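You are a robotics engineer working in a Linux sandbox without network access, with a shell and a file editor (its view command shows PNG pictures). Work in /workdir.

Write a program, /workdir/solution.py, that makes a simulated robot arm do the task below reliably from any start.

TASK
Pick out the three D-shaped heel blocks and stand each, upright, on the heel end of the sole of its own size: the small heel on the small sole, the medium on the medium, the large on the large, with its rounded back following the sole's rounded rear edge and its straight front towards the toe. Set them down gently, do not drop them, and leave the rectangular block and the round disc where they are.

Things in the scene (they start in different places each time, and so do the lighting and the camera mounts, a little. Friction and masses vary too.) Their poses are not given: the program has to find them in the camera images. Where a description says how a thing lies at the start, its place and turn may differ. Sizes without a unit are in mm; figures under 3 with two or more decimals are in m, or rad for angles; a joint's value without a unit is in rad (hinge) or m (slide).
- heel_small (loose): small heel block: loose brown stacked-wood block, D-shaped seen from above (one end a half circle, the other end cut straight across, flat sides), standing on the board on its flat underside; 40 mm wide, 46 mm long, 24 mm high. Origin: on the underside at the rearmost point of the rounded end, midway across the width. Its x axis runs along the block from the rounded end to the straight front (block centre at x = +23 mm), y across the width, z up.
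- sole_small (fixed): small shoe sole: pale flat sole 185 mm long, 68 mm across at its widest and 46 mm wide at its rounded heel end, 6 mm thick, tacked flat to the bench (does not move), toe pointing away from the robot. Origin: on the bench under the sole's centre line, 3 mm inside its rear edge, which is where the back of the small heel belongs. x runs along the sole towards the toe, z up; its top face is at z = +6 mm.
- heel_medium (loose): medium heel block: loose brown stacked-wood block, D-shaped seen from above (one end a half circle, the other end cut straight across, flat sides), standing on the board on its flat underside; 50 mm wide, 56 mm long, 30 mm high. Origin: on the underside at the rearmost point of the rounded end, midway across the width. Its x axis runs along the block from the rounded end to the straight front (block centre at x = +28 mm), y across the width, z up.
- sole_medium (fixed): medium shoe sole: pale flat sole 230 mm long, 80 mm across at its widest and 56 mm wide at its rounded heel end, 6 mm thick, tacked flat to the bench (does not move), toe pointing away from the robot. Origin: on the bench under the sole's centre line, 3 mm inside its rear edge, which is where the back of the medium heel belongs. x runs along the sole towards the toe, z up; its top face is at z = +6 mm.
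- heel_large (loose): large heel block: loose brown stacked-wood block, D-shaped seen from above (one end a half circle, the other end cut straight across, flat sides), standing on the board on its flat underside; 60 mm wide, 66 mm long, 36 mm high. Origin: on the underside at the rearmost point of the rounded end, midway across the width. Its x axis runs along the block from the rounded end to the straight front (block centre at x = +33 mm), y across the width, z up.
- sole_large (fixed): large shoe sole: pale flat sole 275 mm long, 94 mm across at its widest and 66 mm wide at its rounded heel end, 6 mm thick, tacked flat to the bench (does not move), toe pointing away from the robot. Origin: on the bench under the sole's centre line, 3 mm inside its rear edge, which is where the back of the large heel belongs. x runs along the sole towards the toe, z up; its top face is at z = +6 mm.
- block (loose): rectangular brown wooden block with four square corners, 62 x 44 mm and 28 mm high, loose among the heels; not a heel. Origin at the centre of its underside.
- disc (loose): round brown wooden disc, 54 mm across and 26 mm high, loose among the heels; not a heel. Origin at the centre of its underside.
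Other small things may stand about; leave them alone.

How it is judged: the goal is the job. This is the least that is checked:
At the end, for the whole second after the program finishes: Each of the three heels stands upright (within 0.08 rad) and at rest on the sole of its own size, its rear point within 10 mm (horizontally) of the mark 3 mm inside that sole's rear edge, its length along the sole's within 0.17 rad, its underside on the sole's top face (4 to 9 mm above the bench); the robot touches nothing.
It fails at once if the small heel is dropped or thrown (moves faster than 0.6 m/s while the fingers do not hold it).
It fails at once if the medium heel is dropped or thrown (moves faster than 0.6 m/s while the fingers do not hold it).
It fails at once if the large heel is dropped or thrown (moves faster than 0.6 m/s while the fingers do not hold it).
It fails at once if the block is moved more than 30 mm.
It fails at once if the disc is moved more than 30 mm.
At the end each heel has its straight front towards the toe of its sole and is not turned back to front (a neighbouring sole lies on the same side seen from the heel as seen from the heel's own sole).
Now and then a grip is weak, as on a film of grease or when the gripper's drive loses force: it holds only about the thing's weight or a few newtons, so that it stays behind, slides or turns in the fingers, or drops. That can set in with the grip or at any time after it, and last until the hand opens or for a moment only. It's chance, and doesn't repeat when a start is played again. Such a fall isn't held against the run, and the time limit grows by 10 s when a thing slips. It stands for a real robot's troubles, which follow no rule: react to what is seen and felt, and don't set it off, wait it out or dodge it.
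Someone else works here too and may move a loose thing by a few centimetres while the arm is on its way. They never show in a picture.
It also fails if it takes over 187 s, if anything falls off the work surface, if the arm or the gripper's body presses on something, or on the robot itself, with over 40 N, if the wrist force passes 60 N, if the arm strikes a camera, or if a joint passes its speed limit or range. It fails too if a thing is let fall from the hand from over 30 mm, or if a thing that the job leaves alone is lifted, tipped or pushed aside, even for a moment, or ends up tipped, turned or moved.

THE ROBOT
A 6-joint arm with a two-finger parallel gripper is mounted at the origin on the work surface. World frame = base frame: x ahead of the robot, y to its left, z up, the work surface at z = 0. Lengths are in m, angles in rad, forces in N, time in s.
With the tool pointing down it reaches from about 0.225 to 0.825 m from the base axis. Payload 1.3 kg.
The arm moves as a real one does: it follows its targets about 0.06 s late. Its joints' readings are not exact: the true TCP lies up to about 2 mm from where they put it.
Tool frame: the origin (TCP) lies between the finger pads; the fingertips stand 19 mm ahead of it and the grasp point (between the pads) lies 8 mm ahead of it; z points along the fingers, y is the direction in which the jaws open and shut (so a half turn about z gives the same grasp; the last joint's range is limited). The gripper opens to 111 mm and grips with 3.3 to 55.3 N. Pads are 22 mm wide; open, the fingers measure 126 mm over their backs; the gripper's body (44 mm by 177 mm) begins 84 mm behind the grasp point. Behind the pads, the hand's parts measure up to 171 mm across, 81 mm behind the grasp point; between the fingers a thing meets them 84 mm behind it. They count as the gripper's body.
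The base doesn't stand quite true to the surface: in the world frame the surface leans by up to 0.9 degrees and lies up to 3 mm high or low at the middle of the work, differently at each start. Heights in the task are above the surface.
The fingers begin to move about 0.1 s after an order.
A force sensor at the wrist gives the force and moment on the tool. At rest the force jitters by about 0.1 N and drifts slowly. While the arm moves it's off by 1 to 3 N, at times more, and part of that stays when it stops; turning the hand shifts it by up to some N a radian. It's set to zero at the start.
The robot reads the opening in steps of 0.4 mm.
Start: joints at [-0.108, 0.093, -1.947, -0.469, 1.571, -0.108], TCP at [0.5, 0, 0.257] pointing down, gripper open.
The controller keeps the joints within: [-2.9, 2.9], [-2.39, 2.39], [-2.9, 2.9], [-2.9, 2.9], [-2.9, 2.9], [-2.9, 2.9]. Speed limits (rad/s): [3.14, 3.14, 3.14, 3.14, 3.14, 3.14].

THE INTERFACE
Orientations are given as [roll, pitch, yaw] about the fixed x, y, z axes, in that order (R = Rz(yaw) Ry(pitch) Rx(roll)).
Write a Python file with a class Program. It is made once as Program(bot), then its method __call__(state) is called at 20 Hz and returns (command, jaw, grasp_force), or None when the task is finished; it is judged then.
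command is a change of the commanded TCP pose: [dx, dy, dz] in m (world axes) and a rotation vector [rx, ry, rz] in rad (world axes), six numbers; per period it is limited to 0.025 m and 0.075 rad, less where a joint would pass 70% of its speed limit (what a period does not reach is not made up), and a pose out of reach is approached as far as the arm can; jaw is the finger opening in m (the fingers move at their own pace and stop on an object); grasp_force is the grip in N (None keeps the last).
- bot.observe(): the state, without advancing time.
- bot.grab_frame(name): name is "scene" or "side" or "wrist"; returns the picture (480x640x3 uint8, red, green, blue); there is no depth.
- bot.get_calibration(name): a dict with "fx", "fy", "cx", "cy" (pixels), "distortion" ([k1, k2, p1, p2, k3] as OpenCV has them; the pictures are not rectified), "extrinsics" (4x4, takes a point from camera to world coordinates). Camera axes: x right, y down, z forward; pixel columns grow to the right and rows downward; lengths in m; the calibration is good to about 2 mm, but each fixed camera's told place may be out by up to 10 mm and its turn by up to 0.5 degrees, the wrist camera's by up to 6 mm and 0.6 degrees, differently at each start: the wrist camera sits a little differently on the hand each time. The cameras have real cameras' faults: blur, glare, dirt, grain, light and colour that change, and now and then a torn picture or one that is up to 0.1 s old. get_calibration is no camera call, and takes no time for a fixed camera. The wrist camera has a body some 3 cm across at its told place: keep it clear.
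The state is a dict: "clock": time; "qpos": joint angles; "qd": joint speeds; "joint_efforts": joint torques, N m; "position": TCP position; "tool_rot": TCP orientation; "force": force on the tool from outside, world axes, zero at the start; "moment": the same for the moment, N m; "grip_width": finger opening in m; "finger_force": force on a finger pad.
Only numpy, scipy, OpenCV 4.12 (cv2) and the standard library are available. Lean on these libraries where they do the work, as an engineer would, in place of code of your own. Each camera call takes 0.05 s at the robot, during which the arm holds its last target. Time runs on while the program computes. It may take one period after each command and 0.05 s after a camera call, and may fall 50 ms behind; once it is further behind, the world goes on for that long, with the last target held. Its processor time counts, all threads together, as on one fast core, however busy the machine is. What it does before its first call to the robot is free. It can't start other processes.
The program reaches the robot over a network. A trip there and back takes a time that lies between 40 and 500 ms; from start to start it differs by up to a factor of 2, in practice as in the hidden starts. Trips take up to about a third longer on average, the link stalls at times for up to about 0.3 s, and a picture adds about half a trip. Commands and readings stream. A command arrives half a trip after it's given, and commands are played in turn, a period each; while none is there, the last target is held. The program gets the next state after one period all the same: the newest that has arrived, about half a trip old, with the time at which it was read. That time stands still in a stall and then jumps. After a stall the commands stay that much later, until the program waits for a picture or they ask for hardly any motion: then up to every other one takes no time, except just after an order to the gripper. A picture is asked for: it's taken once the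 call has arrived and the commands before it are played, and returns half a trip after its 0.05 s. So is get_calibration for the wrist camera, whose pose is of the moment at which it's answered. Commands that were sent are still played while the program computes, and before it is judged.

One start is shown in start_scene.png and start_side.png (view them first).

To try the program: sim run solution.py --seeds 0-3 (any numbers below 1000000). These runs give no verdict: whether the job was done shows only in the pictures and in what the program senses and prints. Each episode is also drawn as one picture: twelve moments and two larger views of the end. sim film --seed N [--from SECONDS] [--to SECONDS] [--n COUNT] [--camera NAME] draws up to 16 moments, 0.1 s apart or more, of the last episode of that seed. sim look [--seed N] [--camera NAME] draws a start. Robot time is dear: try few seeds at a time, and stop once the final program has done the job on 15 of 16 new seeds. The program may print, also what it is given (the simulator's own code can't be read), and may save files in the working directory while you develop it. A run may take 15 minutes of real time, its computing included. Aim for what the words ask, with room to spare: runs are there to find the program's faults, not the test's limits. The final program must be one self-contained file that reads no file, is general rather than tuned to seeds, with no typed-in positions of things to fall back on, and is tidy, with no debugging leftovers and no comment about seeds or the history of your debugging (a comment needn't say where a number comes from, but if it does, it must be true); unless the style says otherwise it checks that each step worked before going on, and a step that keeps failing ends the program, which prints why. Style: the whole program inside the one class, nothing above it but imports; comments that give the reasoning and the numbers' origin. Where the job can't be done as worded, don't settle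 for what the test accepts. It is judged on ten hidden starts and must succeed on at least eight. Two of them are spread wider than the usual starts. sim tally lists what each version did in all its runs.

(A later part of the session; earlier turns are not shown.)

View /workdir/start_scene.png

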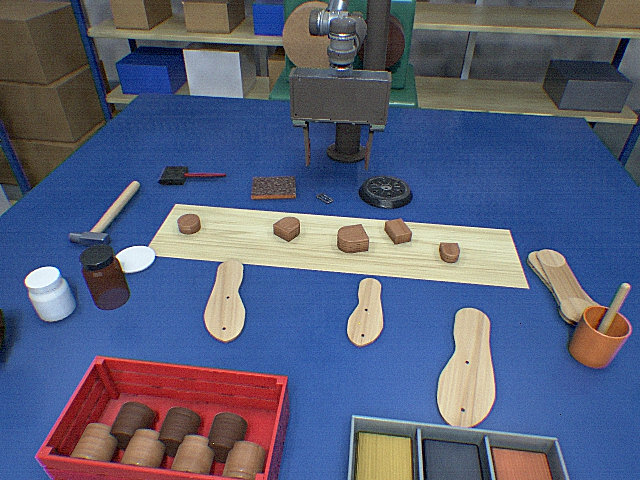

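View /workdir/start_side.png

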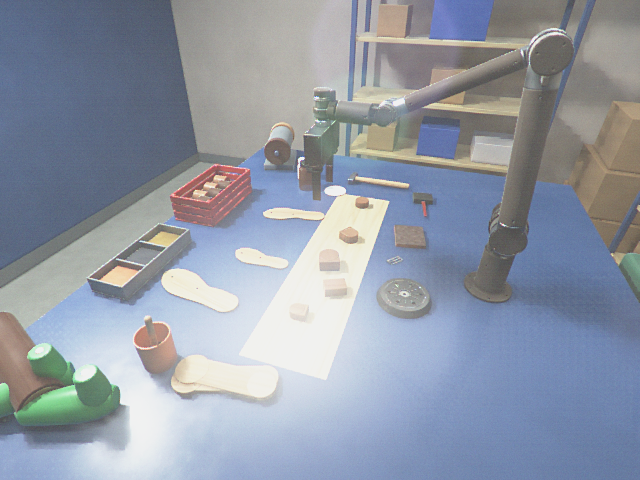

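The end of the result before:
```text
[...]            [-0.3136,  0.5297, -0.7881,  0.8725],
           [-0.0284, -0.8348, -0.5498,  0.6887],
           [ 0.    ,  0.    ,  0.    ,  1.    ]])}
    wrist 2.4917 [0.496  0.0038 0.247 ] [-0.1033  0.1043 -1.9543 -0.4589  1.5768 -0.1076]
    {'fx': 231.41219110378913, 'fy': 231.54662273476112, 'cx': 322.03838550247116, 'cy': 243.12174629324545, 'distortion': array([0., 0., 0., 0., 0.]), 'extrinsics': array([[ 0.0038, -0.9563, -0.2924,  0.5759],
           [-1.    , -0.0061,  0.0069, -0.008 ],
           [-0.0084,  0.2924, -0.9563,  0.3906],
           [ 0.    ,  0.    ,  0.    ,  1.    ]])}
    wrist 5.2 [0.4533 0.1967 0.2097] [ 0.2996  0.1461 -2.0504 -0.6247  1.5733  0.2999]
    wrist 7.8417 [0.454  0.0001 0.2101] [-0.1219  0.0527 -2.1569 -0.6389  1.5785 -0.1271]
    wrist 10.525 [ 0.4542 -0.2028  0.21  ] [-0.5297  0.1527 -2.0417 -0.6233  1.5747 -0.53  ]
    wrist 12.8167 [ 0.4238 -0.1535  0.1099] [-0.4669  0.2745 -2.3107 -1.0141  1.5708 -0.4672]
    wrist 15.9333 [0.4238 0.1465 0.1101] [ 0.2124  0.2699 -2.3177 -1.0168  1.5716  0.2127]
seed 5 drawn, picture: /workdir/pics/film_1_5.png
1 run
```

```bash
cd /workdir; python3 -c "
import cv2,numpy as np,pickle
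from scipy.spatial.transform import Rotation as Ro
np.set_printoptions(precision=4,suppress=True)
r=pickle.load(open('data/p0.pkl','rb'))
im=[x[1][...,::-1] for x in r[2:]]
for n,i,c,st in r[2:]:
  T=np.eye(4);T[:3,:3]=Ro.from_euler('xyz',st['tool_rot']).as_matrix();T[:3,3]=st['position']
  print(st['tool_rot'],st['force']);print(np.linalg.inv(T)@c['extrinsics'])
cv2.imwrite('m.png',np.vstack([np.hstack(im[0:2]),np.hstack(im[2:4]),np.hstack(im[4:6])]))"
```

View /workdir/m.png

View /workdir/pics/film_1_5.png

```text
[-3.1325  0.0281  0.0044] [-0.0053 -0.1431 -0.559 ]
[[-0.0003 -0.9641 -0.2654  0.0759]
 [ 1.     -0.0005  0.0006  0.0108]
 [-0.0007 -0.2654  0.9641 -0.1459]
 [ 0.      0.      0.      1.    ]]
[-3.1395  0.0017 -0.0003] [ 0.0722  0.082  -0.4996]
[[-0.0003 -0.9641 -0.2655  0.0759]
 [ 1.     -0.0005  0.0006  0.0108]
 [-0.0007 -0.2655  0.9641 -0.1458]
 [ 0.      0.      0.      1.    ]]
[-3.134  -0.0011  0.0052] [-0.1567 -0.1097 -0.9489]
[[-0.0003 -0.9641 -0.2655  0.0759]
 [ 1.     -0.0005  0.0005  0.0108]
 [-0.0006 -0.2655  0.9641 -0.1458]
 [ 0.      0.      0.      1.    ]]
[-3.1381 -0.0018  0.0003] [ 0.0577  0.1712 -0.5934]
[[-0.0002 -0.9641 -0.2655  0.0759]
 [ 1.     -0.0004  0.0006  0.0108]
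 [-0.0007 -0.2655  0.9641 -0.1458]
 [ 0.      0.      0.      1.    ]]
[-3.1414  0.0003  0.0002] [ 0.0687 -0.0048 -0.6319]
[[-0.0003 -0.9641 -0.2655  0.0759]
 [ 1.     -0.0005  0.0006  0.0108]
 [-0.0007 -0.2655  0.9641 -0.1458]
 [ 0.      0.      0.      1.    ]]
[-3.1408  0.0002 -0.0003] [-0.2899  0.0002 -0.5682]
[[-0.0003 -0.9641 -0.2655  0.0759]
 [ 1.     -0.0005  0.0006  0.0108]
 [-0.0007 -0.2655  0.9641 -0.1458]
 [ 0.      0.      0.      1.    ]]
```

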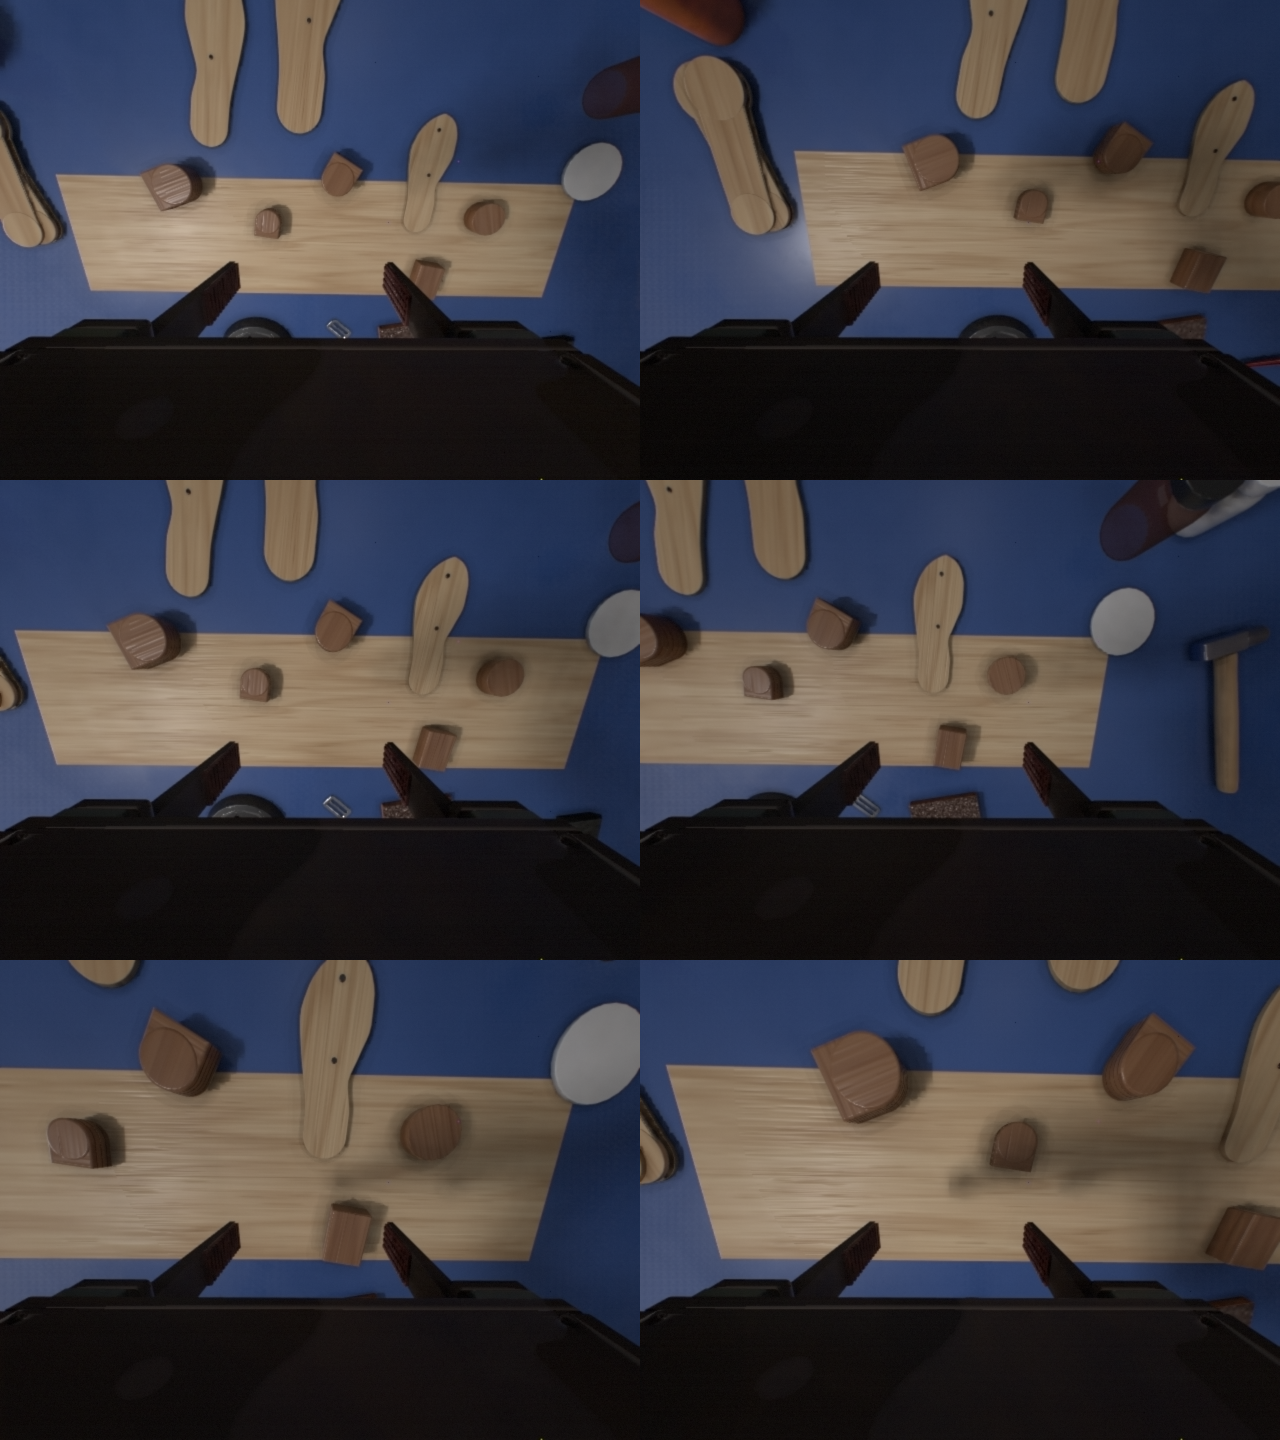

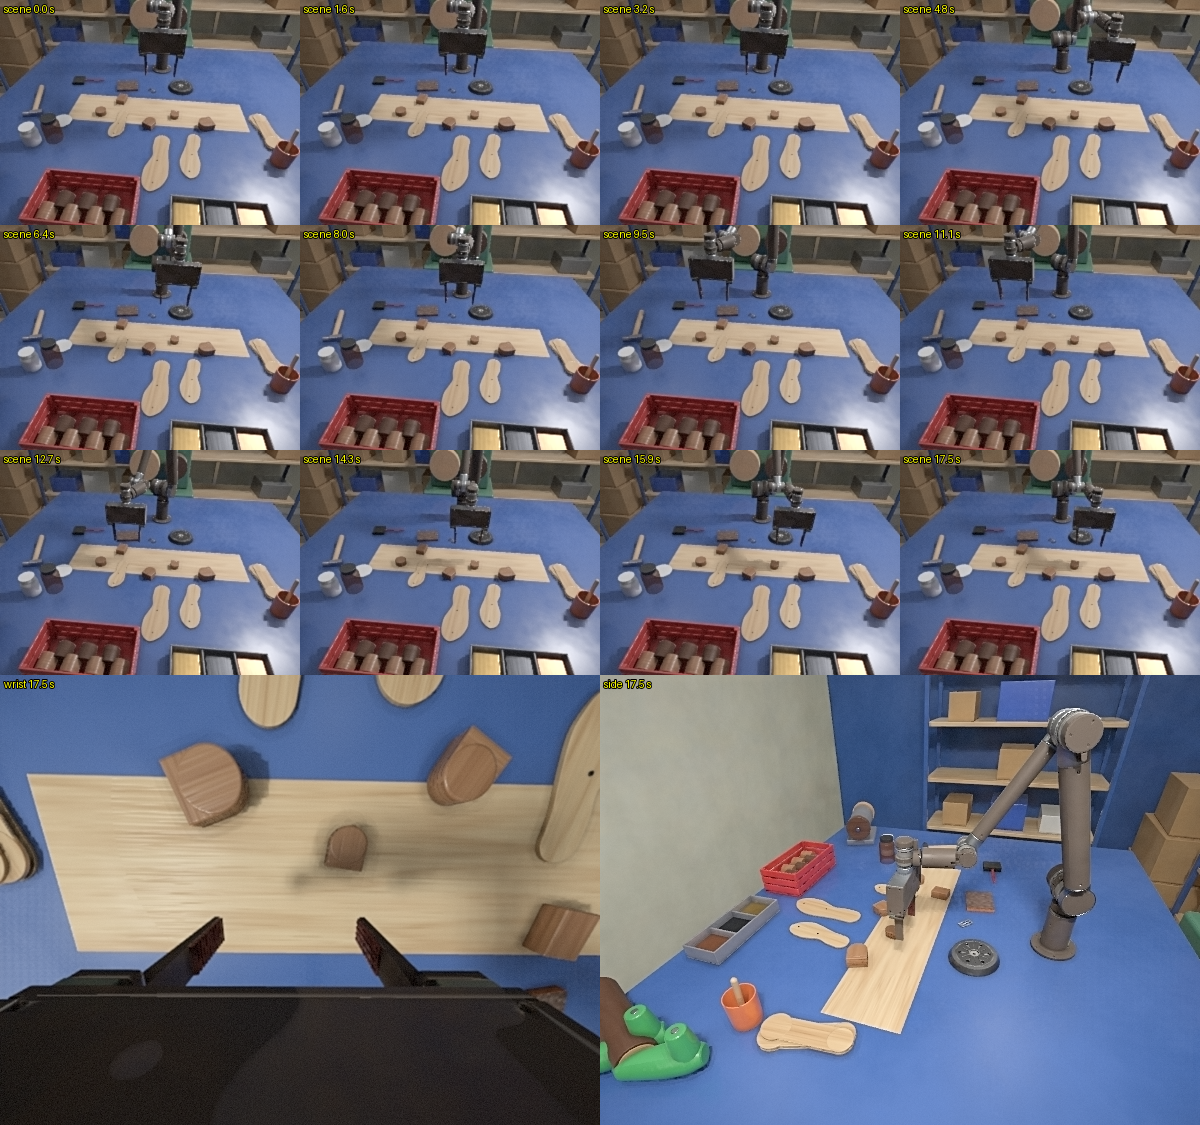

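```bash
cd /workdir; mkdir -p looks; for s in $(seq 10 33); do f=$(sim look --seed $s --camera wrist | awk '{print $2}'); cp $f looks/w$s.png; done; python3 -c "
import cv2,numpy as np
for k in (0,1):
  im=[cv2.imread(f'looks/w{i}.png')[:350] for i in range(10+12*k,22+12*k)]
  cv2.imwrite(f'm{k}.png',np.vstack([np.hstack(im[i:i+3]) for i in range(0,12,3)]))"
```

View /workdir/m0.png

View /workdir/m1.png

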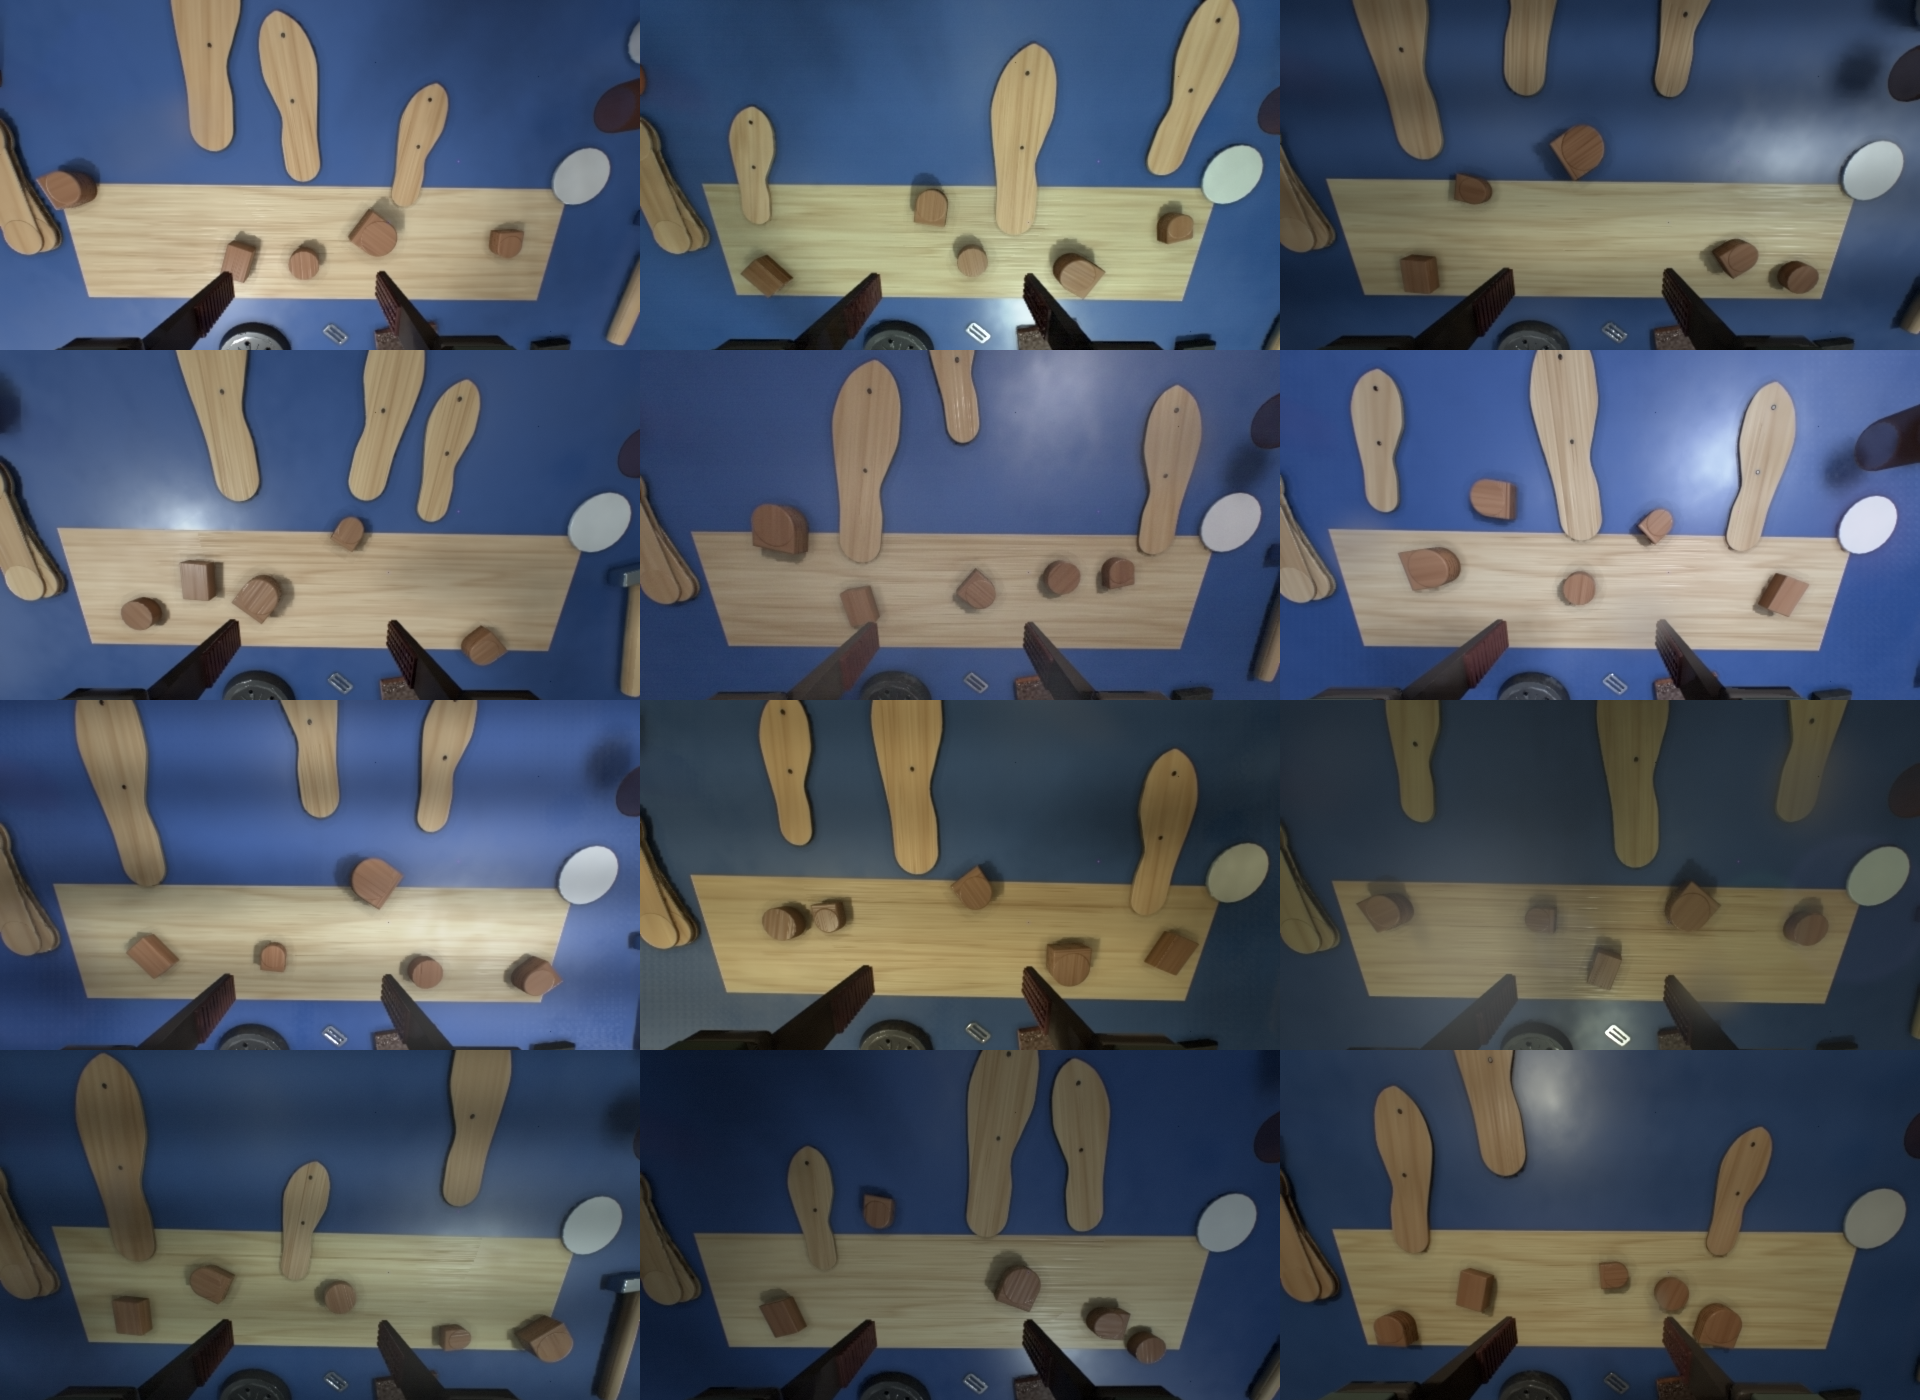

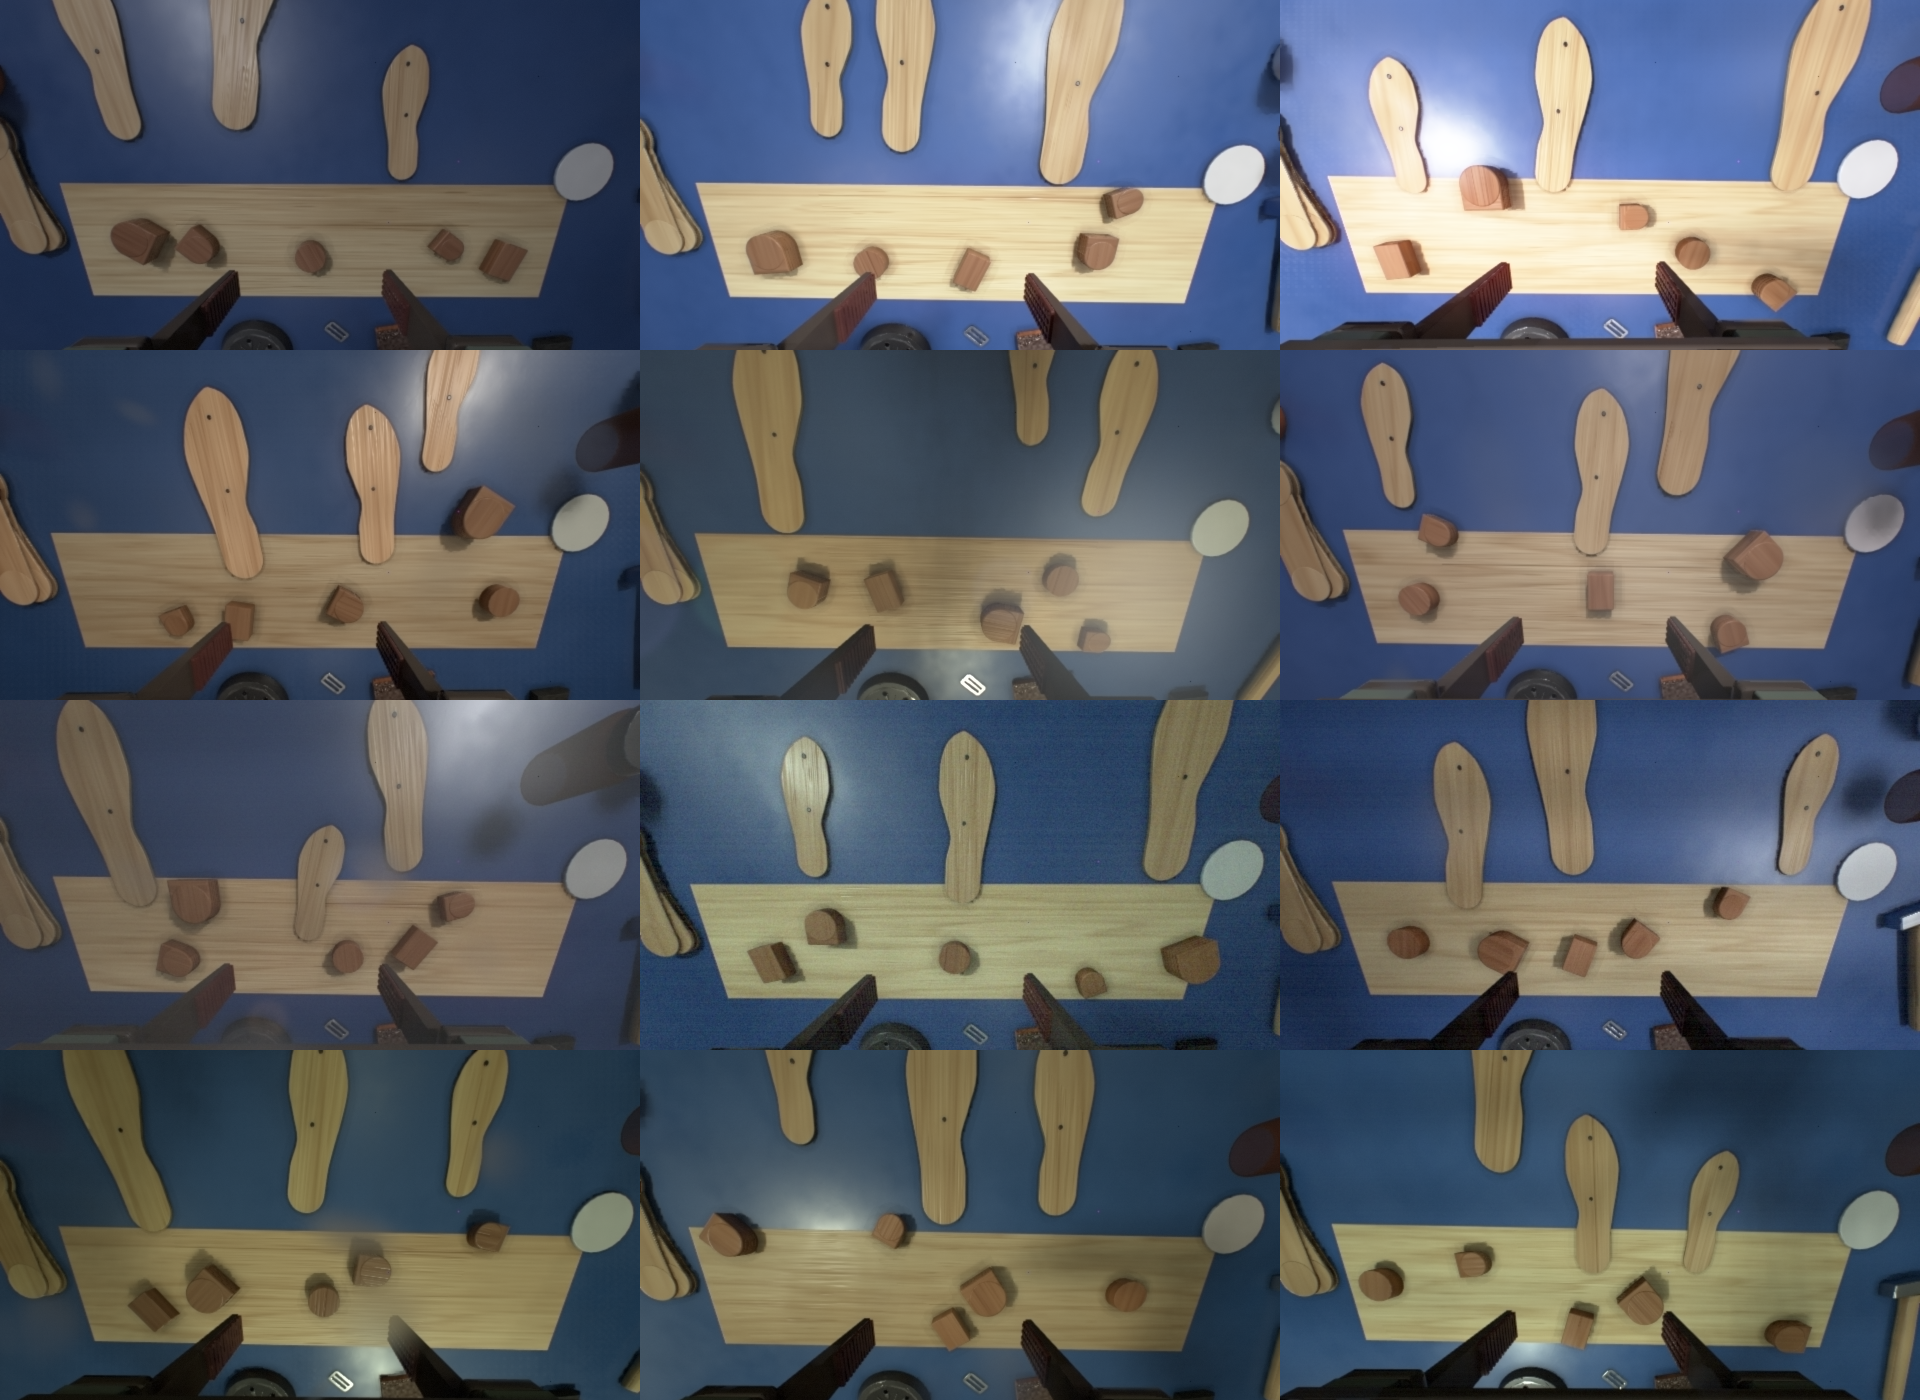

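```bash
cd /workdir; rm data/*; cat > probe.py <<'E'
import numpy as np, pickle, time, os
from scipy.spatial.transform import Rotation as Ro
class Program:
    def __init__(s,bot):
        s.bot=bot; s.g=s.run(); s.rec=[]
    def __call__(s,st):
        s.st=st
        return next(s.g,None)
    def snap(s,n):
        im=s.bot.grab_frame(n); st=s.bot.observe(); 
        c=s.bot.get_calibration(n) if len(s.rec)<3 else None
        s.rec.append((n,im,c,st)); print(n,round(st['clock'],2),st['position'],st['tool_rot'],st['qpos'][[0,5]],abs(st['qd']).max().round(3),st['force'])
        return c
    def go(s,p):
        p=np.array(p); n=int(max(np.linalg.norm((p-s.p)[:3])/0.012,abs(p-s.p)[3]/0.045))+6
        a=s.p.copy()
        for i in range(1,n+1):
            u=i/n;u=u*u*(3-2*u); q=a+(p-a)*u; d=q-s.p
            yield (np.r_[d[:3],0,0,d[3]],0.111,None); s.p=q
        for i in range(6): yield (np.zeros(6),0.111,None)
    def run(s):
        np.set_printoptions(precision=4,suppress=True,linewidth=200)
        s.p=np.array([.5,0,.257,0])
        for n in('scene','side','wrist'): s.snap(n)
        for p in ([.62,0,.26,0],[.56,.16,.22,1.57],[.42,.2,.2,0],[.42,-.2,.2,0],[.56,-.16,.22,-1.57],[.45,-.2,.09,-.6],[.45,0,.09,0],[.45,.2,.09,.6]):
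            yield from s.go(p); s.snap('wrist')
        pickle.dump(s.rec,open('data/p%d.pkl'%len(os.listdir('data')),'wb'))
E
for s in 18 24 28 29 17; do sim run probe.py --seeds $s; done
```

```text
seed 18: ran (22.51 s)
  peaks (forces smoothed over 0.04 s; joint_speed as a share of its limit): {'wrist_N': 3.03, 'joint_speed': 0.43}; upsets: ['heel_small was moved 35 mm at 5.4 s']
  printed:
    scene 0.4 [0.4955 0.0017 0.2462] [-3.1327  0.0305  0.0002] [-0.1074 -0.1076] 0.026 [-0.4261 -0.269  -1.927 ]
    side 0.91 [0.4962 0.0018 0.2474] [-3.1329  0.0268  0.0004] [-0.1072 -0.1076] 0.021 [ 0.2538 -0.01    0.1641]
    wrist 1.46 [0.4962 0.0018 0.2473] [-3.1329  0.0271  0.0004] [-0.1073 -0.1076] 0.006 [-0.1832 -0.1211 -0.2832]
    wrist 3.52 [0.6197 0.0018 0.2599] [-3.1403  0.0015  0.0025] [-0.0842 -0.0868] 0.007 [ 0.0109 -0.0783 -0.6571]
    wrist 6.39 [0.5601 0.16   0.2205] [3.1415 0.0001 1.5709] [ 0.1859 -1.385 ] 0.004 [ 0.1149 -0.9759 -0.7779]
    wrist 9.23 [0.42   0.1999 0.2014] [-3.141  -0.0018 -0.002 ] [0.3286 0.3306] 0.008 [ 0.1781 -0.1423 -0.7629]
    wrist 12.03 [ 0.4207 -0.1989  0.2004] [-3.1342 -0.0047 -0.0006] [-0.5612 -0.5606] 0.002 [-0.0171 -0.2006 -0.7527]
    wrist 14.92 [ 0.5605 -0.1583  0.22  ] [ 3.1415  0.0022 -1.5683] [-0.3683  1.2   ] 0.014 [ 0.9588 -0.0403 -1.1555]
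    wrist 17.12 [ 0.4501 -0.2008  0.0908] [-3.1413 -0.0007 -0.5995] [-0.529   0.0705] 0.009 [ 0.4655  0.2683 -0.5248]
    wrist 19.06 [0.4498 0.0013 0.0903] [-3.1395  0.0003  0.0019] [-0.1177 -0.1195] 0.013 [ 0.2713 -0.0364 -0.5893]
    wrist 21.05 [0.4499 0.2001 0.0905] [ 3.1416 -0.0001  0.6001] [ 0.3093 -0.2908] 0.005 [-0.1646 -0.2739 -1.1325]
seed 18 drawn, picture: /workdir/pics/film_2_18.png
1 run
seed 24: ran (22.98 s)
  peaks (forces smoothed over 0.04 s; joint_speed as a share of its limit): {'wrist_N': 2.68, 'joint_speed': 0.42}; upsets: ['heel_small was moved 35 mm at 2.6 s']
  printed:
    scene 0.43 [0.4962 0.0037 0.2474] [-3.1329  0.0269  0.0044] [-0.1033 -0.1076] 0.042 [-0.6011  0.0413  0.0235]
    side 1.02 [0.4963 0.0037 0.2475] [-3.1329  0.0266  0.0044] [-0.1033 -0.1076] 0.013 [-0.7453 -0.1745 -0.3304]
    wrist 1.57 [0.496  0.0038 0.247 ] [-3.1327  0.028   0.0043] [-0.1033 -0.1076] 0.018 [-1.033  -0.2368 -0.6131]
    wrist 3.63 [0.6196 0.0001 0.2584] [-3.1408  0.0047  0.0001] [-0.0867 -0.0868] 0.005 [-0.5091  0.2504 -0.9649]
    wrist 6.53 [0.5601 0.1602 0.2205] [3.1415 0.     1.5713] [ 0.1863 -1.385 ] 0.004 [-0.0348 -0.7351 -0.585 ]
    wrist 9.37 [0.42   0.2    0.2012] [-3.1411 -0.0015 -0.0021] [0.3286 0.3308] 0.007 [-0.3226  0.3358 -0.5497]
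    wrist 12.24 [ 0.4203 -0.199   0.2004] [3.1388 0.0018 0.0041] [-0.5564 -0.5606] 0.049 [-0.2084  0.2071 -0.6301]
    wrist 15.12 [ 0.5602 -0.1592  0.22  ] [ 3.1407  0.0005 -1.5692] [-0.3693  1.1999] 0.008 [ 0.7764  0.9266 -0.7849]
    wrist 17.39 [ 0.4504 -0.1999  0.0908] [ 3.1416 -0.0007 -0.5975] [-0.5269  0.0706] 0.009 [-0.2964  0.48   -1.0548]
    wrist 19.43 [0.4498 0.0012 0.0903] [-3.1411  0.0004  0.0022] [-0.1172 -0.1194] 0.006 [-0.0795  0.3416 -0.611 ]
    wrist 21.52 [0.45   0.1999 0.0905] [-3.1415 -0.0001  0.5994] [ 0.3088 -0.2906] 0.004 [-0.2164 -0.2067 -0.9125]
seed 24 drawn, picture: /workdir/pics/film_3_24.png
1 run
seed 28: ran (24.38 s)
  peaks (forces smoothed over 0.04 s; joint_speed as a share of its limit): {'wrist_N': 2.84, 'joint_speed': 0.46}
  printed:
    scene 0.5 [0.4958 0.0015 0.2468] [-3.1338  0.0288  0.0002] [-0.1074 -0.1076] 0.044 [-0.9508 -0.5115 -1.3316]
    side 1.17 [0.4962 0.0015 0.2474] [-3.134   0.027   0.0002] [-0.1074 -0.1076] 0.013 [ 0.1835 -0.1665  0.5968]
    wrist 1.89 [0.4961 0.0015 0.2472] [-3.1339  0.0276  0.0002] [-0.1074 -0.1076] 0.002 [ 0.0136 -0.1574  0.0489]
    wrist 4.19 [0.6197 0.0001 0.2587] [-3.141   0.004   0.0001] [-0.0867 -0.0868] 0.002 [-0.0219  0.071  -0.4875]
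    wrist 7.22 [0.5598 0.1608 0.2209] [3.1409 0.0003 1.5723] [ 0.1874 -1.3848] 0.003 [-0.04    0.629  -0.1157]
    wrist 10.23 [0.42   0.2001 0.2005] [-3.1413  0.0001 -0.0016] [0.3287 0.3303] 0.007 [-0.0023  0.1057 -0.5006]
    wrist 13.27 [ 0.4206 -0.1991  0.2005] [-3.1346 -0.0044 -0.0008] [-0.5613 -0.5606] 0.002 [-0.2403 -0.1597 -0.4287]
    wrist 16.28 [ 0.5604 -0.1582  0.22  ] [ 3.1408  0.0007 -1.5679] [-0.3677  1.2002] 0.017 [-0.1018  0.2165 -0.3417]
    wrist 18.67 [ 0.4497 -0.2012  0.0907] [-3.1415 -0.0004 -0.6008] [-0.5298  0.071 ] 0.013 [-0.0722 -0.2538 -0.5223]
    wrist 20.76 [0.4498 0.0009 0.0903] [-3.1401  0.0004  0.0011] [-0.1184 -0.1195] 0.009 [-0.3412 -0.3878 -0.5095]
    wrist 22.87 [0.45   0.1999 0.0905] [-3.1416 -0.0002  0.5991] [ 0.3087 -0.2904] 0.004 [-0.2046 -0.0942 -0.2085]
seed 28 drawn, picture: /workdir/pics/film_4_28.png
1 run
seed 29: ran (25.1 s)
  peaks (forces smoothed over 0.04 s; joint_speed as a share of its limit): {'wrist_N': 2.35, 'joint_speed': 0.45}
  printed:
    scene 0.47 [ 0.4961 -0.0029  0.2477] [ 3.1387  0.0274 -0.0042] [-0.1119 -0.1076] 0.028 [ 0.4826 -0.2471  0.4056]
    side 1.28 [ 0.4957 -0.0029  0.2469] [ 3.1389  0.0295 -0.0042] [-0.1119 -0.1076] 0.023 [ 0.5328 -0.3458 -0.7011]
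    wrist 2.03 [ 0.4958 -0.0029  0.2472] [ 3.1388  0.0288 -0.0042] [-0.1119 -0.1076] 0.001 [ 0.0046  0.06   -0.4675]
    wrist 4.43 [0.6196 0.     0.2585] [-3.1415  0.0046  0.0001] [-0.0866 -0.0868] 0.003 [-0.154   0.2272 -0.6077]
    wrist 7.58 [0.56   0.1602 0.2214] [ 3.14   -0.      1.5711] [ 0.1865 -1.3847] 0.003 [-2.098   0.0743 -0.5857]
    wrist 10.64 [0.4203 0.1996 0.2005] [ 3.1414 -0.0002 -0.0029] [0.3279 0.3308] 0.009 [ 0.0235 -0.0622 -0.5478]
    wrist 13.67 [ 0.4198 -0.2004  0.2005] [ 3.1415  0.0001 -0.0001] [-0.561 -0.561] 0.002 [ 0.1005 -0.0927 -0.6552]
    wrist 16.77 [ 0.5599 -0.16    0.22  ] [ 3.1408  0.0005 -1.5709] [-0.3707  1.2002] 0.001 [-0.3421 -1.8621 -0.4457]
    wrist 19.2 [ 0.4502 -0.2001  0.0907] [ 3.1415 -0.0005 -0.5985] [-0.5274  0.0711] 0.006 [ 0.1043 -0.3977 -0.0912]
    wrist 21.38 [ 0.4496 -0.0028  0.0903] [ 3.1368  0.0012 -0.0041] [-0.1237 -0.1196] 0.118 [-0.4911 -0.4294 -1.0621]
    wrist 23.57 [0.4506 0.1984 0.0905] [-3.1416 -0.0001  0.5966] [ 0.3054 -0.2912] 0.007 [-0.8064  0.5832 -0.8061]
seed 29 drawn, picture: /workdir/pics/film_5_29.png
1 run
seed 17: ran (22.55 s)
  peaks (forces smoothed over 0.04 s; joint_speed as a share of its limit): {'wrist_N': 2.72, 'joint_speed': 0.43}
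  printed:
    scene 0.38 [0.4954 0.0037 0.246 ] [-3.1326  0.0309  0.0042] [-0.1034 -0.1076] 0.007 [ 0.2375 -0.1627 -2.2772]
    side 0.92 [0.4961 0.0038 0.2473] [-3.1328  0.0273  0.0044] [-0.1033 -0.1076] 0.031 [ 0.3693 -0.3512 -0.4157]
    wrist 1.42 [0.4959 0.0038 0.2468] [-3.1326  0.0287  0.0043] [-0.1033 -0.1076] 0.017 [-0.6672  0.2629 -0.9641]
    wrist 3.47 [0.6195 0.0001 0.2583] [-3.1408  0.0051  0.0001] [-0.0867 -0.0868] 0.004 [-0.0842  0.1383 -0.7658]
    wrist 6.32 [0.5601 0.1603 0.2208] [ 3.141  -0.0003  1.5716] [ 0.1865 -1.3851] 0.005 [-0.6098 -0.0204 -0.3067]
    wrist 9.2 [0.4201 0.1999 0.2008] [-3.1415 -0.0007 -0.0019] [0.3287 0.3305] 0.007 [-0.0007  0.4583 -0.8075]
    wrist 12.02 [ 0.4206 -0.1986  0.2004] [-3.1408 -0.0005  0.0031] [-0.5573 -0.5604] 0.019 [-0.0298 -0.2399  0.0149]
    wrist 14.79 [ 0.5602 -0.1592  0.22  ] [ 3.1407  0.0003 -1.5689] [-0.3693  1.1996] 0.003 [ 0.4906 -0.0593 -0.6897]
    wrist 17.12 [ 0.4504 -0.1999  0.0908] [ 3.1416 -0.0008 -0.5974] [-0.5269  0.0705] 0.01 [ 0.3733  0.3597 -0.54  ]
    wrist 19.12 [0.4498 0.0011 0.0903] [-3.1411  0.0004  0.0021] [-0.1174 -0.1195] 0.002 [-0.175   0.4652 -0.5373]
    wrist 21.06 [0.45   0.1998 0.0905] [ 3.1415 -0.0001  0.5992] [ 0.3087 -0.2905] 0.004 [-0.1738  0.1773 -0.208 ]
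seed 17 drawn, picture: /workdir/pics/film_6_17.png
1 run
```

```bash
cd /workdir; cat > lib.py <<'E'
import cv2,numpy as np,pickle
from scipy.spatial.transform import Rotation as Ro
np.set_printoptions(precision=4,suppress=True,linewidth=200)
def TT(st):
    T=np.eye(4);T[:3,:3]=Ro.from_euler('xyz',st['tool_rot']).as_matrix();T[:3,3]=st['position'];return T
def load(i):
    r=pickle.load(open(f'data/p{i}.pkl','rb'))[2:]
    c=r[0][2]; X=np.linalg.inv(TT(r[0][3]))@c['extrinsics']
    return c,X,[(x[1],TT(x[3])) for x in r]
def grid(ims,n):
    ims=list(ims)
    while len(ims)%n: ims.append(ims[0]*0)
    return np.vstack([np.hstack(ims[i:i+n]) for i in range(0,len(ims),n)])
E
python3 -c "
from lib import *
out=[]
for i in range(5):
  c,X,v=load(i); print(c['fx'],c['cx'],c['cy'],c['distortion'],X[:3,3])
  for k in (2,7):
    im=v[k][0][:360]; f=cv2.GaussianBlur(im.astype(np.float32),(0,0),1); L=np.log(f+4)
    a=L[...,0]-L[...,1]; b=L[...,1]-L[...,2]; 
    g=lambda x,s:cv2.cvtColor(np.clip(128+s*x,0,255).astype(np.uint8),cv2.COLOR_GRAY2BGR)
    if k==7 or i<2: out+= [im[...,::-1],g(a,250),g(b,200)]
cv2.imwrite('m.png',cv2.resize(grid(out,3),None,fx=.8,fy=.8,interpolation=cv2.INTER_AREA))"
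```

View /workdir/m.png

```text
231.41219110378913 322.03838550247116 243.12174629324545 [0. 0. 0. 0. 0.] [ 0.0758  0.0108 -0.1453]
231.41219110378913 322.03838550247116 243.12174629324545 [0. 0. 0. 0. 0.] [ 0.0758  0.0108 -0.1457]
231.41219110378913 322.03838550247116 243.12174629324545 [0. 0. 0. 0. 0.] [ 0.0758  0.0108 -0.1457]
231.41219110378913 322.03838550247116 243.12174629324545 [0. 0. 0. 0. 0.] [ 0.0758  0.0108 -0.1455]
231.41219110378913 322.03838550247116 243.12174629324545 [0. 0. 0. 0. 0.] [ 0.0759  0.0108 -0.1462]
```

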